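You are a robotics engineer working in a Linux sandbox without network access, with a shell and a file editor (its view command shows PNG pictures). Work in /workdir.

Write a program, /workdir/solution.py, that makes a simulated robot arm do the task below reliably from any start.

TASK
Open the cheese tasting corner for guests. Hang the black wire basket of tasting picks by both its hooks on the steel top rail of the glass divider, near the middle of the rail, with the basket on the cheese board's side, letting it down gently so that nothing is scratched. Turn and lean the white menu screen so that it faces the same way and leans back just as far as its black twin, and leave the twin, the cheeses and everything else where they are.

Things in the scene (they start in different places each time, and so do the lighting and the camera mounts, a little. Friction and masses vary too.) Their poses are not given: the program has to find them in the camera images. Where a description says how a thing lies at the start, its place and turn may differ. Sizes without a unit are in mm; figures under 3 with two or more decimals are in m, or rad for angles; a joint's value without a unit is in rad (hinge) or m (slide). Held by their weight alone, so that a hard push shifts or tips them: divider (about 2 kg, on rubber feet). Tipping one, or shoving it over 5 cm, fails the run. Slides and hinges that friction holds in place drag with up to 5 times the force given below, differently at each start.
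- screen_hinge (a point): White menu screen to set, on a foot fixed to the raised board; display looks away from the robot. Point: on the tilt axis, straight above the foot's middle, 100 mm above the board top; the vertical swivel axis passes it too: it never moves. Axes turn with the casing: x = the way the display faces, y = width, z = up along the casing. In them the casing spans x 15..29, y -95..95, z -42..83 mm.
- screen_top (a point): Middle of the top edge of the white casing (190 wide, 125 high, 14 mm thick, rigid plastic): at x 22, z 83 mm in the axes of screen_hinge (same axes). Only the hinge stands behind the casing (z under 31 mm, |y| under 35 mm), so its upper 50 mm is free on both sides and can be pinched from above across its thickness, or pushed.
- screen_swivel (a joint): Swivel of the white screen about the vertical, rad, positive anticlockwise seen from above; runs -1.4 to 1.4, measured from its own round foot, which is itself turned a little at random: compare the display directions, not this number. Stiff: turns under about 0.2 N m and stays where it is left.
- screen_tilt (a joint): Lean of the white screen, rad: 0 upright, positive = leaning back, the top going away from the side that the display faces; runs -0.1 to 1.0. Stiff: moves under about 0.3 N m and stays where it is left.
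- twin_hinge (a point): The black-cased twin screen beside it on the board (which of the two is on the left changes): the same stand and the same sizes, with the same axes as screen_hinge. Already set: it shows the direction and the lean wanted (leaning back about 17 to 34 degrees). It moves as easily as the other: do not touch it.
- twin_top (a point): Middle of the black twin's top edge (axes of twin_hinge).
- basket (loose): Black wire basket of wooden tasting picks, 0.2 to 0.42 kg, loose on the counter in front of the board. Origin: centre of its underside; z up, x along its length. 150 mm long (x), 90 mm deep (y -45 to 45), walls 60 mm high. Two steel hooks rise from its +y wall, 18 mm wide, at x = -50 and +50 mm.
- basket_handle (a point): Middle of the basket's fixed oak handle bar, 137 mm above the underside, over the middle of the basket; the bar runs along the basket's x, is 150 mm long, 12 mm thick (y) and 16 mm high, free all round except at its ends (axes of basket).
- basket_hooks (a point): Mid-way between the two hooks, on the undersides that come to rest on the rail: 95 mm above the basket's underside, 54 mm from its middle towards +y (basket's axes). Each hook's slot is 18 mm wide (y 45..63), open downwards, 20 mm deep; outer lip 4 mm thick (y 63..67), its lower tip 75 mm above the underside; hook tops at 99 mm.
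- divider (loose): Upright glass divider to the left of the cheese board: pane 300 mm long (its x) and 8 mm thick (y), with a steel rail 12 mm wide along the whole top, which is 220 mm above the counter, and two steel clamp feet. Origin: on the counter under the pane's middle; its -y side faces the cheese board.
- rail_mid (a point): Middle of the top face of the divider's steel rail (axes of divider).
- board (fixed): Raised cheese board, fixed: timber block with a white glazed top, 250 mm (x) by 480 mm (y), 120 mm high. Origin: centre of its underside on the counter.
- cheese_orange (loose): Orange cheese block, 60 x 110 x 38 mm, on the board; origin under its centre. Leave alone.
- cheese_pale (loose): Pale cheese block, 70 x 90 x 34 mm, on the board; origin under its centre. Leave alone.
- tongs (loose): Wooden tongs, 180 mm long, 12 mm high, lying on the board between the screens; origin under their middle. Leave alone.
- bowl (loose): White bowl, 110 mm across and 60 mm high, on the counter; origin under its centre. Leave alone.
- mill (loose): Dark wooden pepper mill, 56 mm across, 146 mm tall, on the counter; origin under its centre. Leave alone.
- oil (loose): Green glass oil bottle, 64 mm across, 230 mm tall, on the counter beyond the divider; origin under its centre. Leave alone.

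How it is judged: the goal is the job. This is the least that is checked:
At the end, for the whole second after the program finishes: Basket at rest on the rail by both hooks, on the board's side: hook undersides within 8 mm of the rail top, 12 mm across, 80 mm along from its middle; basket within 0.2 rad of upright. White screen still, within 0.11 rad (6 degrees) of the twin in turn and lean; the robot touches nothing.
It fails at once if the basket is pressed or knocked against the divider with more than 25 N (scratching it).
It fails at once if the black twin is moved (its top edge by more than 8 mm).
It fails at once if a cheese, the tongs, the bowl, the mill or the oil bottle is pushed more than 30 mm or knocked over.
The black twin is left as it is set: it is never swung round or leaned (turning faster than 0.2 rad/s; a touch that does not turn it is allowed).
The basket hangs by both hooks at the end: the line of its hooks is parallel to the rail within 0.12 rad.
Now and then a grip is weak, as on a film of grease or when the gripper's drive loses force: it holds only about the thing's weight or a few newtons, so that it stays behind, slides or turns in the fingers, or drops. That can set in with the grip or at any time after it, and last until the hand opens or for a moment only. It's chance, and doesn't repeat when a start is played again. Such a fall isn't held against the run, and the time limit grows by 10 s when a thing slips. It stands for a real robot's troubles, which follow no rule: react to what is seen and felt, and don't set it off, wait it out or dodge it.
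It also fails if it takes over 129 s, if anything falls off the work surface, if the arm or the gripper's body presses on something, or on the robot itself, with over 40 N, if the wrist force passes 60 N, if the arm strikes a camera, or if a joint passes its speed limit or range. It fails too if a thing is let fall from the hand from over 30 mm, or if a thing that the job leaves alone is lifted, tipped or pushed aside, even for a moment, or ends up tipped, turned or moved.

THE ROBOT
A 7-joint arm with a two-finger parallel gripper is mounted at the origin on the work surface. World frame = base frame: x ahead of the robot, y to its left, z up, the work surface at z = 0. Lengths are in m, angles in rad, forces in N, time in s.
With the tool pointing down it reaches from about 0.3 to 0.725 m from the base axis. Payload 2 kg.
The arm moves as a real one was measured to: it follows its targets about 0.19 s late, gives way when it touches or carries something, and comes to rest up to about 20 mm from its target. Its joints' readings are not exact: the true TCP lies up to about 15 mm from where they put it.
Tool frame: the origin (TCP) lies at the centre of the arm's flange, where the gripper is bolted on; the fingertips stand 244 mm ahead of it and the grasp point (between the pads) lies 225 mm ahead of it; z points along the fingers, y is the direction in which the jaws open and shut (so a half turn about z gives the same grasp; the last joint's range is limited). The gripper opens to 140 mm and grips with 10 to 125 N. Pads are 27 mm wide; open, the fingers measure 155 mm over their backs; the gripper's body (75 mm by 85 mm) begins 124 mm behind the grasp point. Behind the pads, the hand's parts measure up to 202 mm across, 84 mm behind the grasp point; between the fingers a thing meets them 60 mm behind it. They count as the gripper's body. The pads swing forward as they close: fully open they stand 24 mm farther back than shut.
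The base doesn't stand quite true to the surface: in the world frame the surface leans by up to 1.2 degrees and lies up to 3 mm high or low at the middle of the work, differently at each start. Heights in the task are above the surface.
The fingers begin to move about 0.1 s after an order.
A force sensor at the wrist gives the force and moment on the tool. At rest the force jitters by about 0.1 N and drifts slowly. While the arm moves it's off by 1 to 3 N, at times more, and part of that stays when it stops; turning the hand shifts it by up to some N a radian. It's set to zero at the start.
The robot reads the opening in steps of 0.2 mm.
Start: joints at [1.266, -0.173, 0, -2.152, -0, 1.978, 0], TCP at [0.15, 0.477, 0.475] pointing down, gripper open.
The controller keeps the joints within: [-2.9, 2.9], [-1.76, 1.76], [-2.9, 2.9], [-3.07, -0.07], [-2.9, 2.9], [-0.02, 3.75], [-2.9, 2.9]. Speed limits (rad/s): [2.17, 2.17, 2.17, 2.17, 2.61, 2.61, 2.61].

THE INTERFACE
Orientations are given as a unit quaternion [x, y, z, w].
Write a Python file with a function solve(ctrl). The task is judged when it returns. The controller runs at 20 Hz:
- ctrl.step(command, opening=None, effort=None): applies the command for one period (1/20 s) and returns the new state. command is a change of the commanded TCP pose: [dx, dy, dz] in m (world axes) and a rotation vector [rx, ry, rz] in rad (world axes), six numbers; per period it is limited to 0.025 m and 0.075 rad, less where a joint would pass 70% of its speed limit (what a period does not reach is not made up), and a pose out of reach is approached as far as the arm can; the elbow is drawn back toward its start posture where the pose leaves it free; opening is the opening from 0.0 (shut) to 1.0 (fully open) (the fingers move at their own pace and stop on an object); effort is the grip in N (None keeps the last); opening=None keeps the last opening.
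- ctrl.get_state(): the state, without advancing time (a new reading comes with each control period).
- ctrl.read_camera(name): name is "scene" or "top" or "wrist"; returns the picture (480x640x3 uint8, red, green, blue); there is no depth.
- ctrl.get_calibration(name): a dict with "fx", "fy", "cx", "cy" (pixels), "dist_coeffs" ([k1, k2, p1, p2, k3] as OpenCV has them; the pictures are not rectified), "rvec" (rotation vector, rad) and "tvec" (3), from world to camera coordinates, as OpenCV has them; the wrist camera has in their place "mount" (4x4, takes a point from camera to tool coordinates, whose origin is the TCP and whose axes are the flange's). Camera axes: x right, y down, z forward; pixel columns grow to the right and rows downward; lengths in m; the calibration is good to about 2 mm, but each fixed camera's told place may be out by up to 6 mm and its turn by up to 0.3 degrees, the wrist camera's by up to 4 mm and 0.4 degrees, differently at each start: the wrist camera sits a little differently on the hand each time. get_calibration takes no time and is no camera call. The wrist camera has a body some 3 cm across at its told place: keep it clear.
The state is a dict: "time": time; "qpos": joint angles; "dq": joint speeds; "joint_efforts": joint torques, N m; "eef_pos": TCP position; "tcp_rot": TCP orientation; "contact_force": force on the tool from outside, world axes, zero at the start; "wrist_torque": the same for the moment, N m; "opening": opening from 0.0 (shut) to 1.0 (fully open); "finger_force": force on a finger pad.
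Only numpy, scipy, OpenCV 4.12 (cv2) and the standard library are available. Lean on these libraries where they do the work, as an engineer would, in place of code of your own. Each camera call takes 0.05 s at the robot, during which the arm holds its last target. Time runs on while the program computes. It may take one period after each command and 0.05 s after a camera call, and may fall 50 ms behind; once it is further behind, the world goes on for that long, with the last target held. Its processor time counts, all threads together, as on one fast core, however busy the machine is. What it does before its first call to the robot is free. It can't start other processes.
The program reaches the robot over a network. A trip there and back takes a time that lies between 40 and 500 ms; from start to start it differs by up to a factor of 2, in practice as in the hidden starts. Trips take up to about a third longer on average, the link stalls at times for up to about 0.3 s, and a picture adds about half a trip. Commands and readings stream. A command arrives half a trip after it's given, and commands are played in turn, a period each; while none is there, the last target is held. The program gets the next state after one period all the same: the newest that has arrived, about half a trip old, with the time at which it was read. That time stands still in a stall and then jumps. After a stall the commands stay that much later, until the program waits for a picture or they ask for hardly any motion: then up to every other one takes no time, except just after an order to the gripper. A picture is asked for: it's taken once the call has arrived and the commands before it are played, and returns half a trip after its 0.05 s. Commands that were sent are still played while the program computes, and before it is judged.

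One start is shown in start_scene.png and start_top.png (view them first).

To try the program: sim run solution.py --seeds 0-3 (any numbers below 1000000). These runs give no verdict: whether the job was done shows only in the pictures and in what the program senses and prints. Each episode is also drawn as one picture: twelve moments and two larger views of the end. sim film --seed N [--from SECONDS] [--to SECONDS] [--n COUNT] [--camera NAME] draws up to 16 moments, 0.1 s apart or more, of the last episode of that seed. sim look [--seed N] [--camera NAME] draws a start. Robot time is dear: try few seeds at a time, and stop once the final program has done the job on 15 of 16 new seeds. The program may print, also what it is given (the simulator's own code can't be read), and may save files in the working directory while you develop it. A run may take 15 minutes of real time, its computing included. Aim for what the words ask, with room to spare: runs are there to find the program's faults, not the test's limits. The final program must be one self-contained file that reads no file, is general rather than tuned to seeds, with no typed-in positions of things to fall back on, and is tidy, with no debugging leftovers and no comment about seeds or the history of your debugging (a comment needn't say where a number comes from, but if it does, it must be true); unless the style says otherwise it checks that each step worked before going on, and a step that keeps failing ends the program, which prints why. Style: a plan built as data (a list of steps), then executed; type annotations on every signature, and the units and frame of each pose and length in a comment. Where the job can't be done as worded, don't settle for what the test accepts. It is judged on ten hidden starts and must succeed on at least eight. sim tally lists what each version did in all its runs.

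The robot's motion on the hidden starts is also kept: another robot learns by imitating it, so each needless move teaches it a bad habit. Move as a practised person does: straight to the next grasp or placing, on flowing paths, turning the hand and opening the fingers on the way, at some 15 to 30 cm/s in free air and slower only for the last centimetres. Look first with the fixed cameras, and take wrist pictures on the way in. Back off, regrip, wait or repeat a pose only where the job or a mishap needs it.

View /workdir/start_scene.png

View /workdir/start_top.png

```bash
cd /workdir; ls -la; sim --help; sim run --help; sim look --help; sim film --help; nproc; python3 -c "import numpy, scipy, cv2; print(numpy.__version__, scipy.__version__, cv2.__version__)"
```

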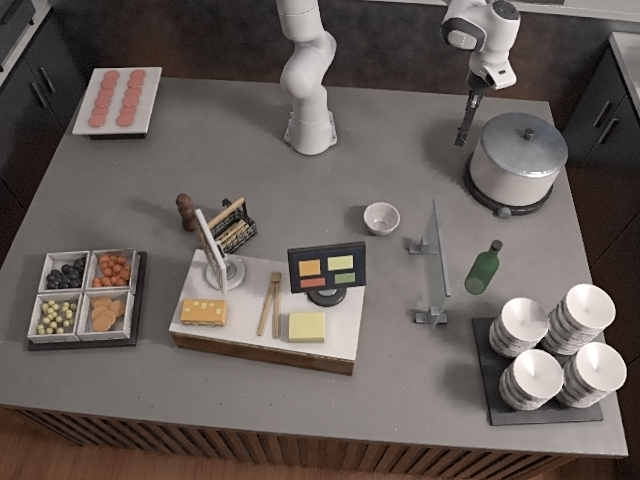

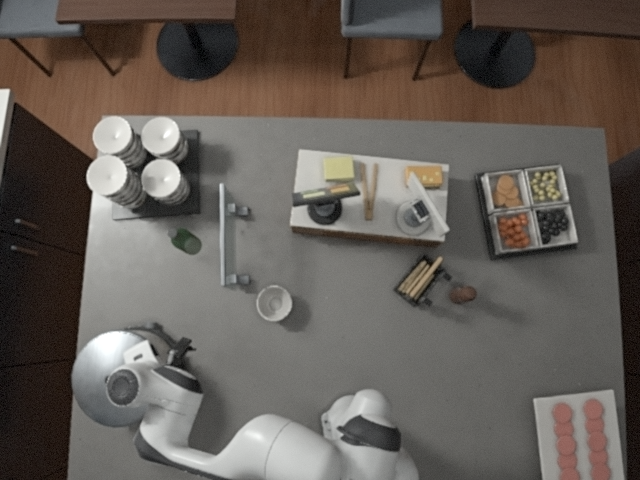

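```text
total 856
drwxr-xr-x  3 agent agent   4096 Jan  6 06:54 .
drwxr-xr-x 23 root  root    4096 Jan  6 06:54 ..
drwxr-xr-x  2 agent agent   4096 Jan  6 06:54 pics
-rw-r--r--  1 agent agent 432777 Jan  1  1970 start_scene.png
-rw-r--r--  1 agent agent 429982 Jan  1  1970 start_top.png
usage: sim [-h] {run,look,film,tally} ...

positional arguments:
  {run,look,film,tally}

options:
  -h, --help            show this help message and exit
usage: sim run [-h] [--seeds SEEDS] [--film] program

positional arguments:
  program

options:
  -h, --help     show this help message and exit
  --seeds SEEDS
  --film
usage: sim look [-h] [--seed SEED] [--camera CAMERA]

options:
  -h, --help       show this help message and exit
  --seed SEED
  --camera CAMERA
usage: sim film [-h] [--seed SEED] [--from START] [--to STOP] [--n N]
                [--camera CAMERA]

options:
  -h, --help       show this help message and exit
  --seed SEED
  --from START
  --to STOP
  --n N
  --camera CAMERA
4
2.3.5 1.16.1 4.12.0
```

```bash
cd /workdir; for s in 0 1; do for c in scene top wrist; do time sim look --seed $s --camera $c; done; done; ls -la pics; sim tally
```

```text
picture: /workdir/pics/look_1.png
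picture: /workdir/pics/look_2.png
picture: /workdir/pics/look_3.png
picture: /workdir/pics/look_4.png
picture: /workdir/pics/look_5.png
picture: /workdir/pics/look_6.png
total 2352
drwxr-xr-x 2 agent agent   4096 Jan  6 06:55 .
drwxr-xr-x 3 agent agent   4096 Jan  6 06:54 ..
-rw-r--r-- 1 agent agent 421415 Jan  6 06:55 look_1.png
-rw-r--r-- 1 agent agent 422736 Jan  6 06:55 look_2.png
-rw-r--r-- 1 agent agent 354340 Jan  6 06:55 look_3.png
-rw-r--r-- 1 agent agent 419887 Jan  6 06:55 look_4.png
-rw-r--r-- 1 agent agent 417575 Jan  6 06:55 look_5.png
-rw-r--r-- 1 agent agent 354206 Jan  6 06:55 look_6.png
no runs yet

real	0m13.830s
user	0m0.075s
sys	0m0.152s

real	0m5.823s
user	0m0.075s
sys	0m0.028s

real	0m5.306s
user	0m0.084s
sys	0m0.013s

real	0m10.388s
user	0m0.121s
sys	0m0.046s

real	0m4.795s
user	0m0.084s
sys	0m0.009s

real	0m5.013s
user	0m0.072s
sys	0m0.017s
```

```bash
cd /workdir; for s in 2 3 4 5 6 7; do for c in scene top; do sim look --seed $s --camera $c; done; done; python3 -c "
import cv2,numpy as np
r=lambda i:cv2.imread(f'pics/look_{i}.png')
print(r(1).shape)
cv2.imwrite('m1.png',np.vstack([np.hstack([r(1),r(2),r(3)]),np.hstack([r(4),r(5),r(6)])]))
cv2.imwrite('m2.png',np.vstack([np.hstack([r(i) for i in (7,9,11)]),np.hstack([r(i) for i in (8,10,12)])]))
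cv2.imwrite('m3.png',np.vstack([np.hstack([r(i) for i in (13,15,17)]),np.hstack([r(i) for i in (14,16,18)])]))
"
```

View /workdir/m1.png

View /workdir/m2.png

View /workdir/m3.png

```text
picture: /workdir/pics/look_7.png
picture: /workdir/pics/look_8.png
picture: /workdir/pics/look_9.png
picture: /workdir/pics/look_10.png
picture: /workdir/pics/look_11.png
picture: /workdir/pics/look_12.png
picture: /workdir/pics/look_13.png
picture: /workdir/pics/look_14.png
picture: /workdir/pics/look_15.png
picture: /workdir/pics/look_16.png
picture: /workdir/pics/look_17.png
picture: /workdir/pics/look_18.png
(480, 640, 3)
```

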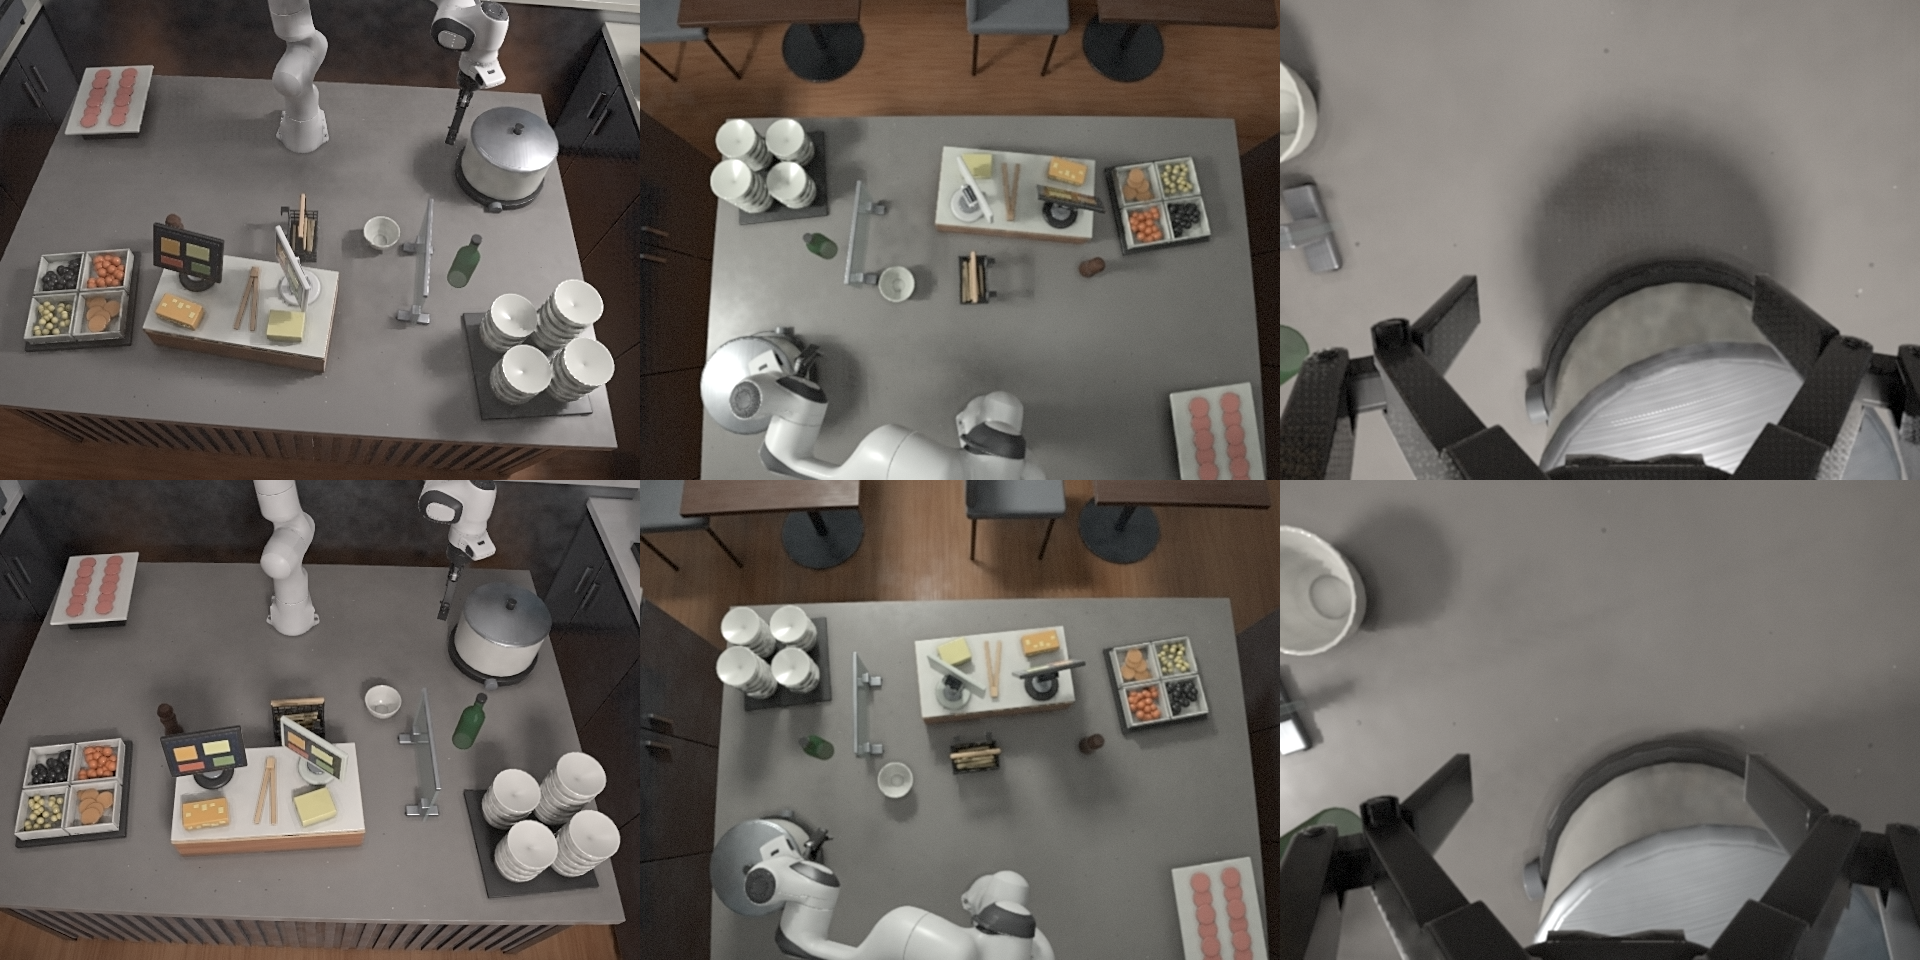

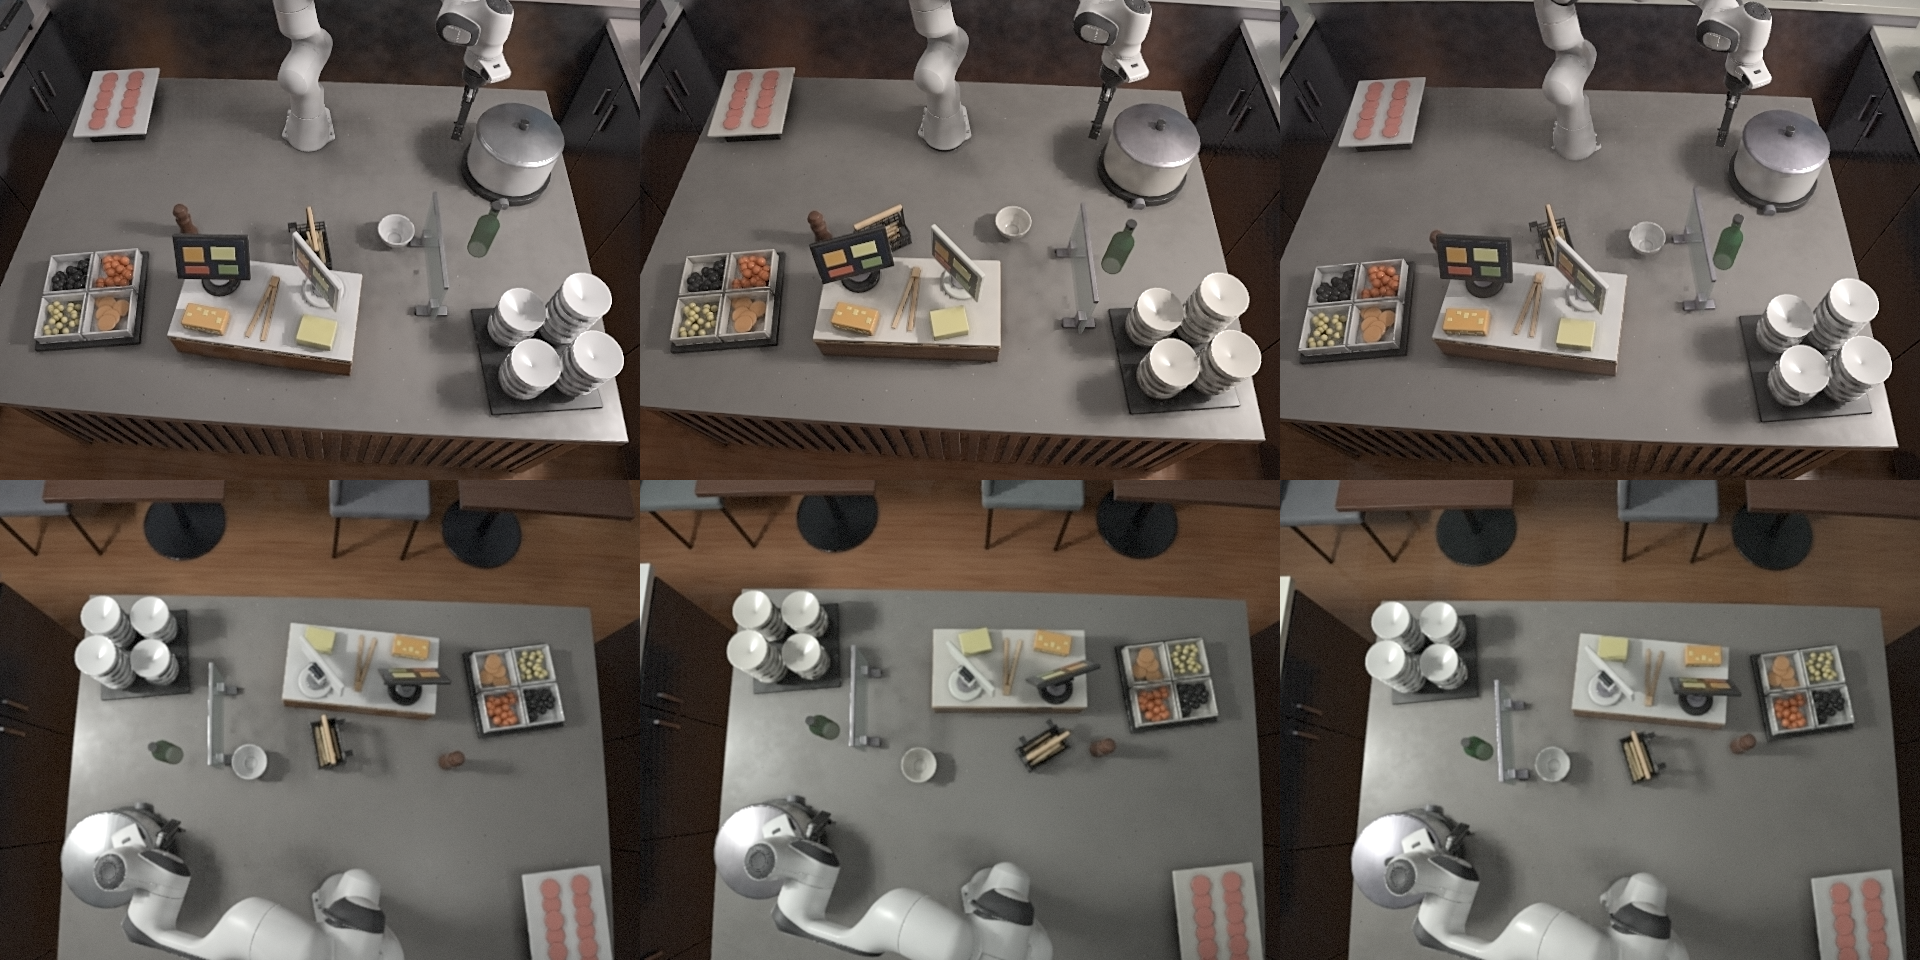

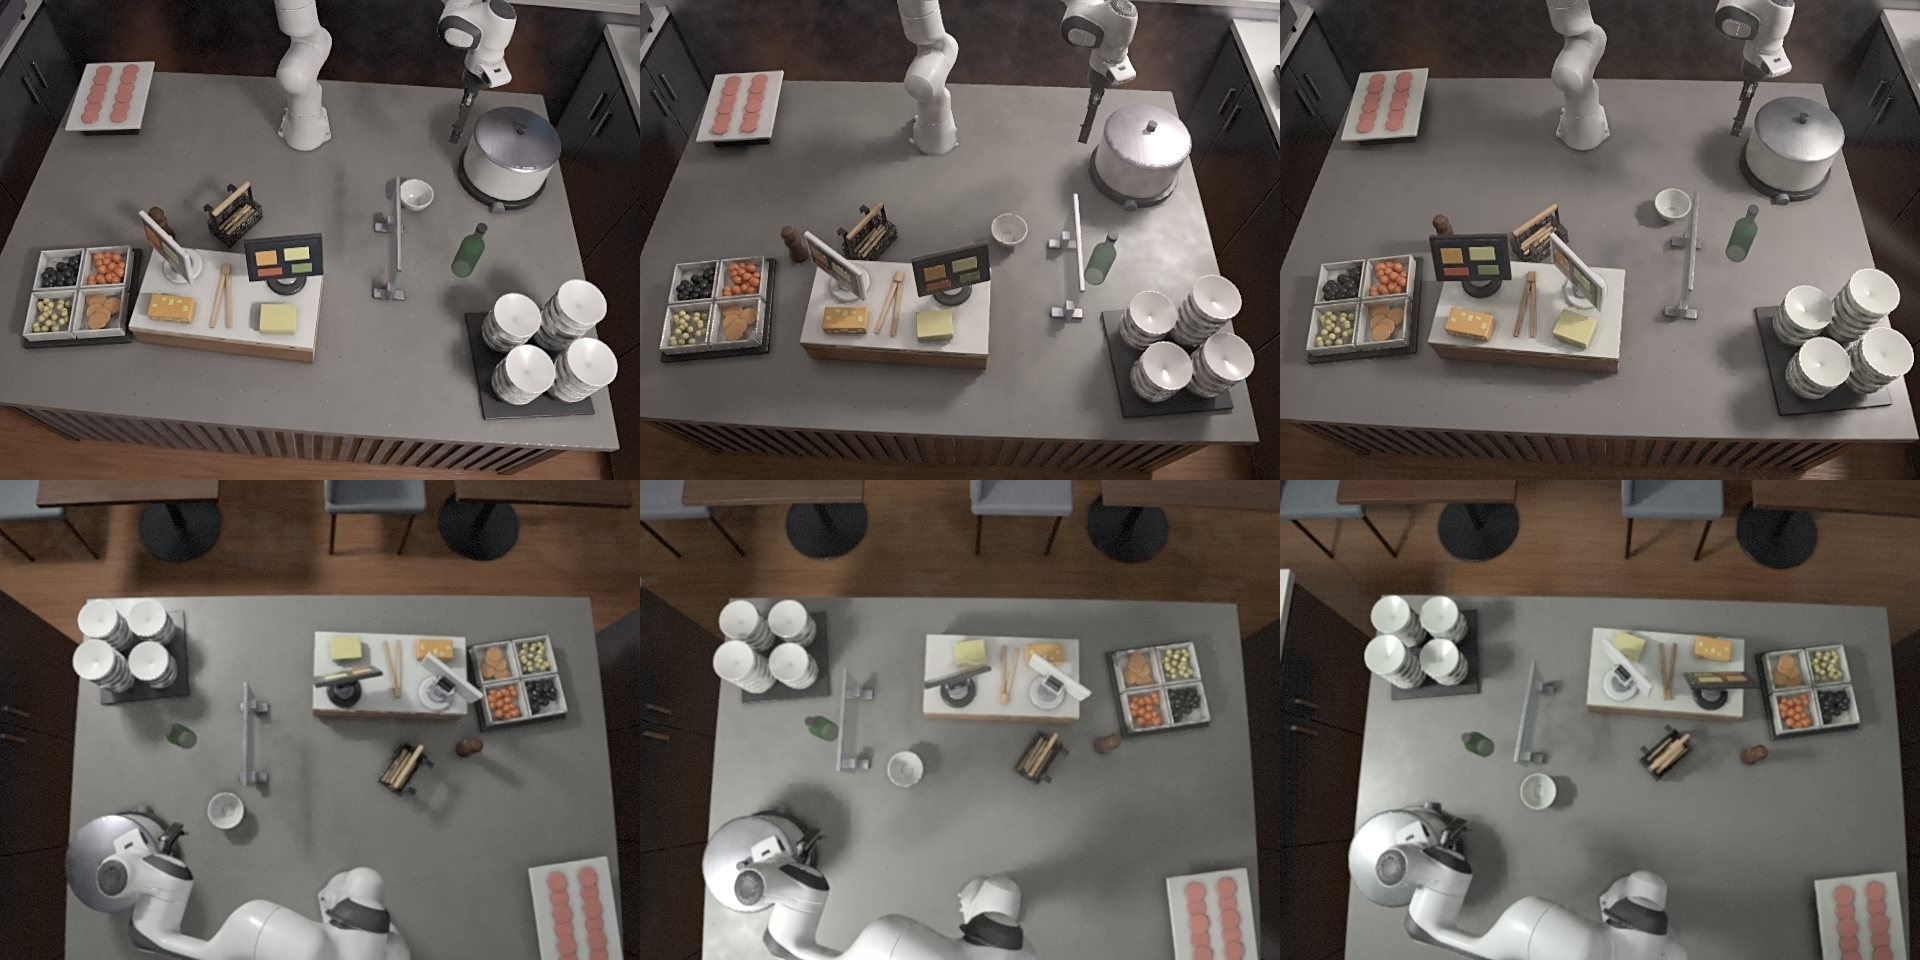

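```bash
cd /workdir; mkdir -p data dev; cat > dev/probe.py <<'E'
import pickle, time, os, numpy as np
def solve(ctrl):
    d={'cal':{n:ctrl.get_calibration(n) for n in('scene','top','wrist')},'s0':ctrl.get_state()}
    d['img']={}
    for n in ('scene','top','wrist'):
        d['img'][n]=ctrl.read_camera(n); print(n,ctrl.get_state()['time'])
    k=len([f for f in os.listdir('/workdir/data') if f.startswith('p_')])
    pickle.dump(d,open(f'/workdir/data/p_{time.time():.3f}.pkl','wb'))
    if k==0: print(d['cal'],d['s0'])
E
time sim run dev/probe.py --seeds 0-1; ls data
```

```text
seed 0: ran (3.81 s)
  peaks (forces smoothed over 0.04 s; joint_speed as a share of its limit): {'wrist_N': 0.03, 'joint_speed': 0.0}
  printed:
    scene 0.6
    top 1.3917
    wrist 2.25
seed 1: ran (2.88 s)
  peaks (forces smoothed over 0.04 s; joint_speed as a share of its limit): {'wrist_N': 0.06, 'joint_speed': 0.0}
  printed:
    scene 0.3583
    top 0.8833
    wrist 1.4167
    {'scene': {'fx': 519.4303165802996, 'fy': 519.4303165802996, 'cx': 319.37784968576585, 'cy': 238.9647472380701, 'dist_coeffs': array([-0.0758332,  0.       ,  0.       ,  0.       ,  0.       ]), 'rvec': array([ 1.86214949,  1.91188703, -0.57601158]), 'tvec': array([-0.09175023, -0.34429802,  1.82514216])}, 'top': {'fx': 486.5360158287325, 'fy': 486.5360158287325, 'cx': 319.153528984699, 'cy': 238.30994278377977, 'dist_coeffs': array([-0.0862123,  0.       ,  0.       ,  0.       ,  0.       ]), 'rvec': array([ 2.11387507, -2.15760155,  0.17382868]), 'tvec': array([0.10802348, 0.55770253, 1.52463222])}, 'wrist': {'fx': 411.9746794648828, 'fy': 411.9746794648828, 'cx': 323.6148186438563, 'cy': 237.79433252674158, 'dist_coeffs': array([0.01068882, 0.        , 0.        , 0.        , 0.        ]), 'mount': array([[-6.16493128e-04,  9.73730371e-01,  2.27703283e-01,
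            -7.59842978e-02],
           [-9.99999203e-01, -3.49434707e-04, -1.21314654e-03,
             5.43643453e-03],
           [-1.10171020e-03, -2.27703849e-01,  9.73729810e-01,
             1.98537232e-02],
           [ 0.00000000e+00,  0.00000000e+00,  0.00000000e+00,
             1.00000000e+00]])}} {'time': 0.0, 'qpos': array([ 1.26600148e+00, -1.70540577e-01,  3.37888128e-07, -2.15258585e+00,
            2.44136464e-06,  1.97842354e+00, -4.16109512e-06]), 'dq': array([-0.00326249, -0.000239  ,  0.00368188,  0.00283408,  0.00195308,
            0.00286689,  0.00183074]), 'joint_efforts': array([ -0.43592471, -26.05253187,  -0.65547014,  24.25305789,
             0.65268168,   2.65467276,  -0.02642152]), 'eef_pos': array([0.15012283, 0.47719087, 0.47324896]), 'tcp_rot': array([ 0.80625364,  0.59156723, -0.00146067,  0.00107036]), 'contact_force': array([0., 0., 0.]), 'wrist_torque': array([ 0.0022678 , -0.00518863,  0.00153511]), 'finger_force': 0.0, 'opening': 0.9999428571428571}
2 run
p_1799218668.898.pkl
p_1799218670.604.pkl

real	0m19.077s
user	0m0.095s
sys	0m0.013s
```

```bash
cd /workdir; cat > dev/probe.py <<'E'
import pickle, time
def solve(ctrl):
    d={'cal':{n:ctrl.get_calibration(n) for n in('scene','top','wrist')},'s0':ctrl.get_state()}
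    d['img']={n:ctrl.read_camera(n) for n in ('scene','top')}
    f=f'/workdir/data/p_{time.time():.3f}.pkl'
    pickle.dump(d,open(f,'wb')); print(f)
E
mv data/p_1799218668.898.pkl data/s1.pkl; mv data/p_1799218670.604.pkl data/s0.pkl
sim run dev/probe.py --seeds 2-15 > log.txt; python3 - <<'E'
import re,os
t=open('log.txt').read()
for s,f in re.findall(r'seed (\d+):.*?(/workdir/data/p_\S+pkl)',t,re.S): os.rename(f,f'data/s{s}.pkl')
E
ls data; grep ran log.txt
cat > dev/zoom.py <<'E'
import pickle,cv2,numpy as np,sys
s=sys.argv[1]
d=pickle.load(open(f'data/s{s}.pkl','rb'))
a=d['img']['scene'][170:385,130:490,::-1]; b=d['img']['top'][125:340,170:530,::-1]
cv2.imwrite('z.png',cv2.resize(np.vstack([a,b]),None,fx=4,fy=4,interpolation=cv2.INTER_CUBIC))
E
python3 dev/zoom.py 1
```

View /workdir/z.png

```text
s0.pkl
s1.pkl
s10.pkl
s11.pkl
s12.pkl
s13.pkl
s14.pkl
s15.pkl
s2.pkl
s3.pkl
s4.pkl
s5.pkl
s6.pkl
s7.pkl
s8.pkl
s9.pkl
seed 2: ran (2.86 s)
seed 3: ran (2.75 s)
seed 4: ran (2.99 s)
seed 5: ran (2.53 s)
seed 6: ran (2.53 s)
seed 7: ran (2.93 s)
seed 8: ran (2.43 s)
seed 9: ran (2.4 s)
seed 10: ran (2.6 s)
seed 11: ran (2.98 s)
seed 12: ran (2.68 s)
seed 13: ran (2.45 s)
seed 14: ran (2.46 s)
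seed 15: ran (2.42 s)
```

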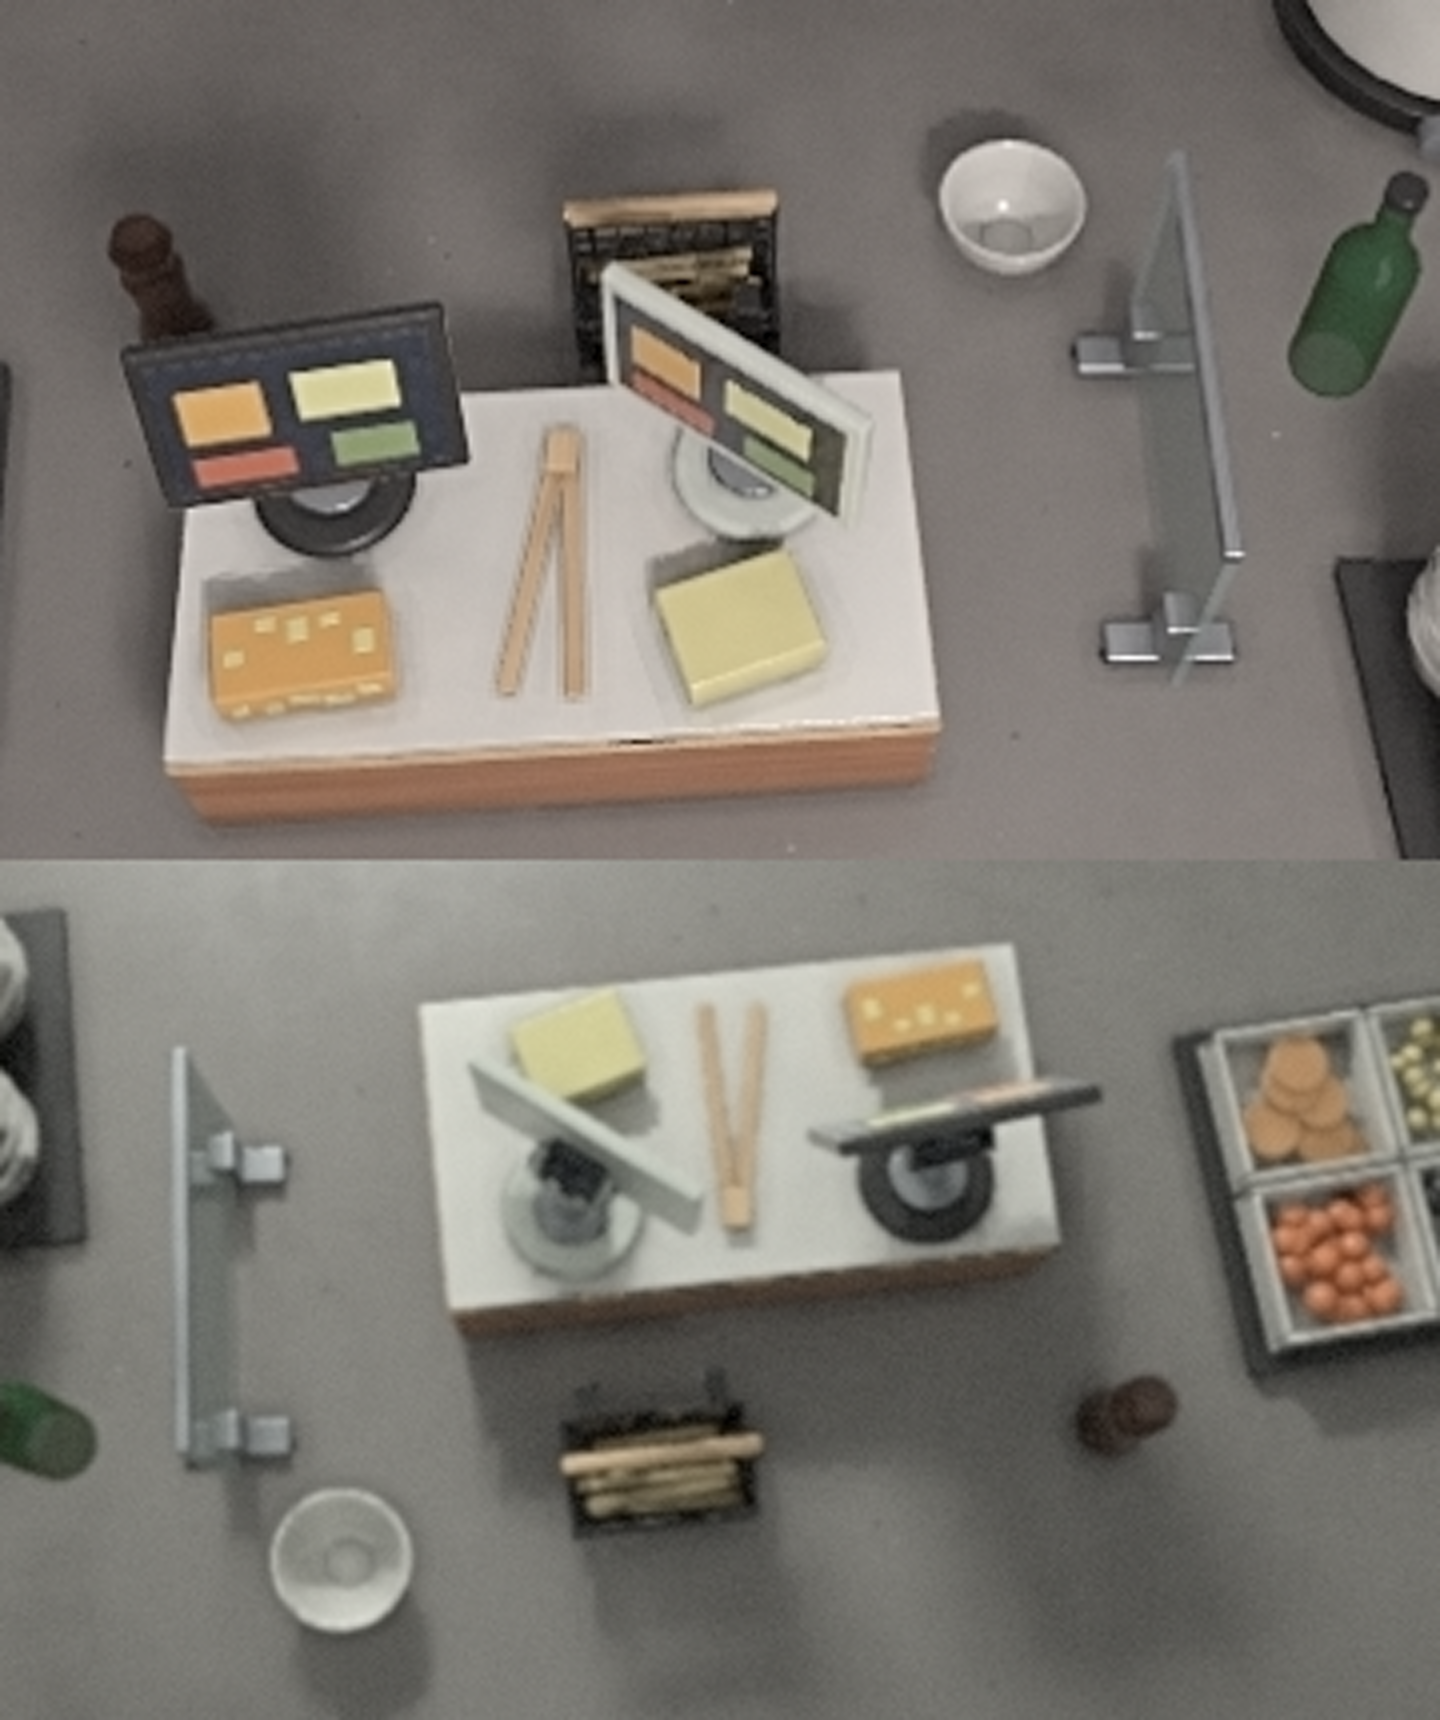

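```bash
cd /workdir; cat > dev/mont.py <<'E'
import pickle,cv2,numpy as np,sys
T=[]
for s in range(int(sys.argv[1]),int(sys.argv[1])+8):
    d=pickle.load(open(f'data/s{s}.pkl','rb'))
    a=d['img']['scene'][170:375,130:490,::-1]; b=d['img']['top'][135:340,170:530,::-1]
    T.append(cv2.resize(np.hstack([a,b]),None,fx=1.4,fy=1.4,interpolation=cv2.INTER_CUBIC))
cv2.imwrite(sys.argv[2],np.vstack([np.hstack(T[i:i+2]) for i in range(0,8,2)]))
E
python3 dev/mont.py 8 m1.png; python3 dev/zoom.py 6; python3 - <<'E'
import pickle,cv2,numpy as np
np.set_printoptions(precision=3,suppress=True)
for s in range(6):
    d=pickle.load(open(f'/workdir/data/s{s}.pkl','rb'))
    for n in('scene','top'):
        c=d['cal'][n];R=cv2.Rodrigues(c['rvec'])[0];print(n,-R.T@c['tvec'],round(c['fx']),end=' ')
    print(d['cal']['wrist']['mount'][:3,3],d['cal']['wrist']['mount'][:3,2],d['s0']['eef_pos'])
E
```

View /workdir/m1.png

View /workdir/z.png

```text
scene [1.273 0.126 1.379] 519 top [0.297 0.068 1.572] 487 [-0.076  0.005  0.02 ] [ 0.228 -0.001  0.974] [0.15  0.477 0.473]
scene [1.298 0.119 1.326] 519 top [0.304 0.098 1.595] 487 [-0.076  0.005  0.02 ] [ 0.228 -0.001  0.974] [0.15  0.477 0.473]
scene [1.287 0.13  1.363] 519 top [0.284 0.09  1.597] 487 [-0.076  0.005  0.02 ] [ 0.228 -0.001  0.974] [0.15  0.477 0.473]
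scene [1.264 0.124 1.375] 519 top [0.272 0.087 1.59 ] 487 [-0.076  0.005  0.02 ] [ 0.228 -0.001  0.974] [0.15  0.477 0.473]
scene [1.304 0.162 1.357] 519 top [0.299 0.089 1.598] 487 [-0.076  0.005  0.02 ] [ 0.228 -0.001  0.974] [0.15  0.477 0.473]
scene [1.28  0.105 1.362] 519 top [0.29 0.08 1.58] 487 [-0.076  0.005  0.02 ] [ 0.228 -0.001  0.974] [0.15  0.477 0.473]
```

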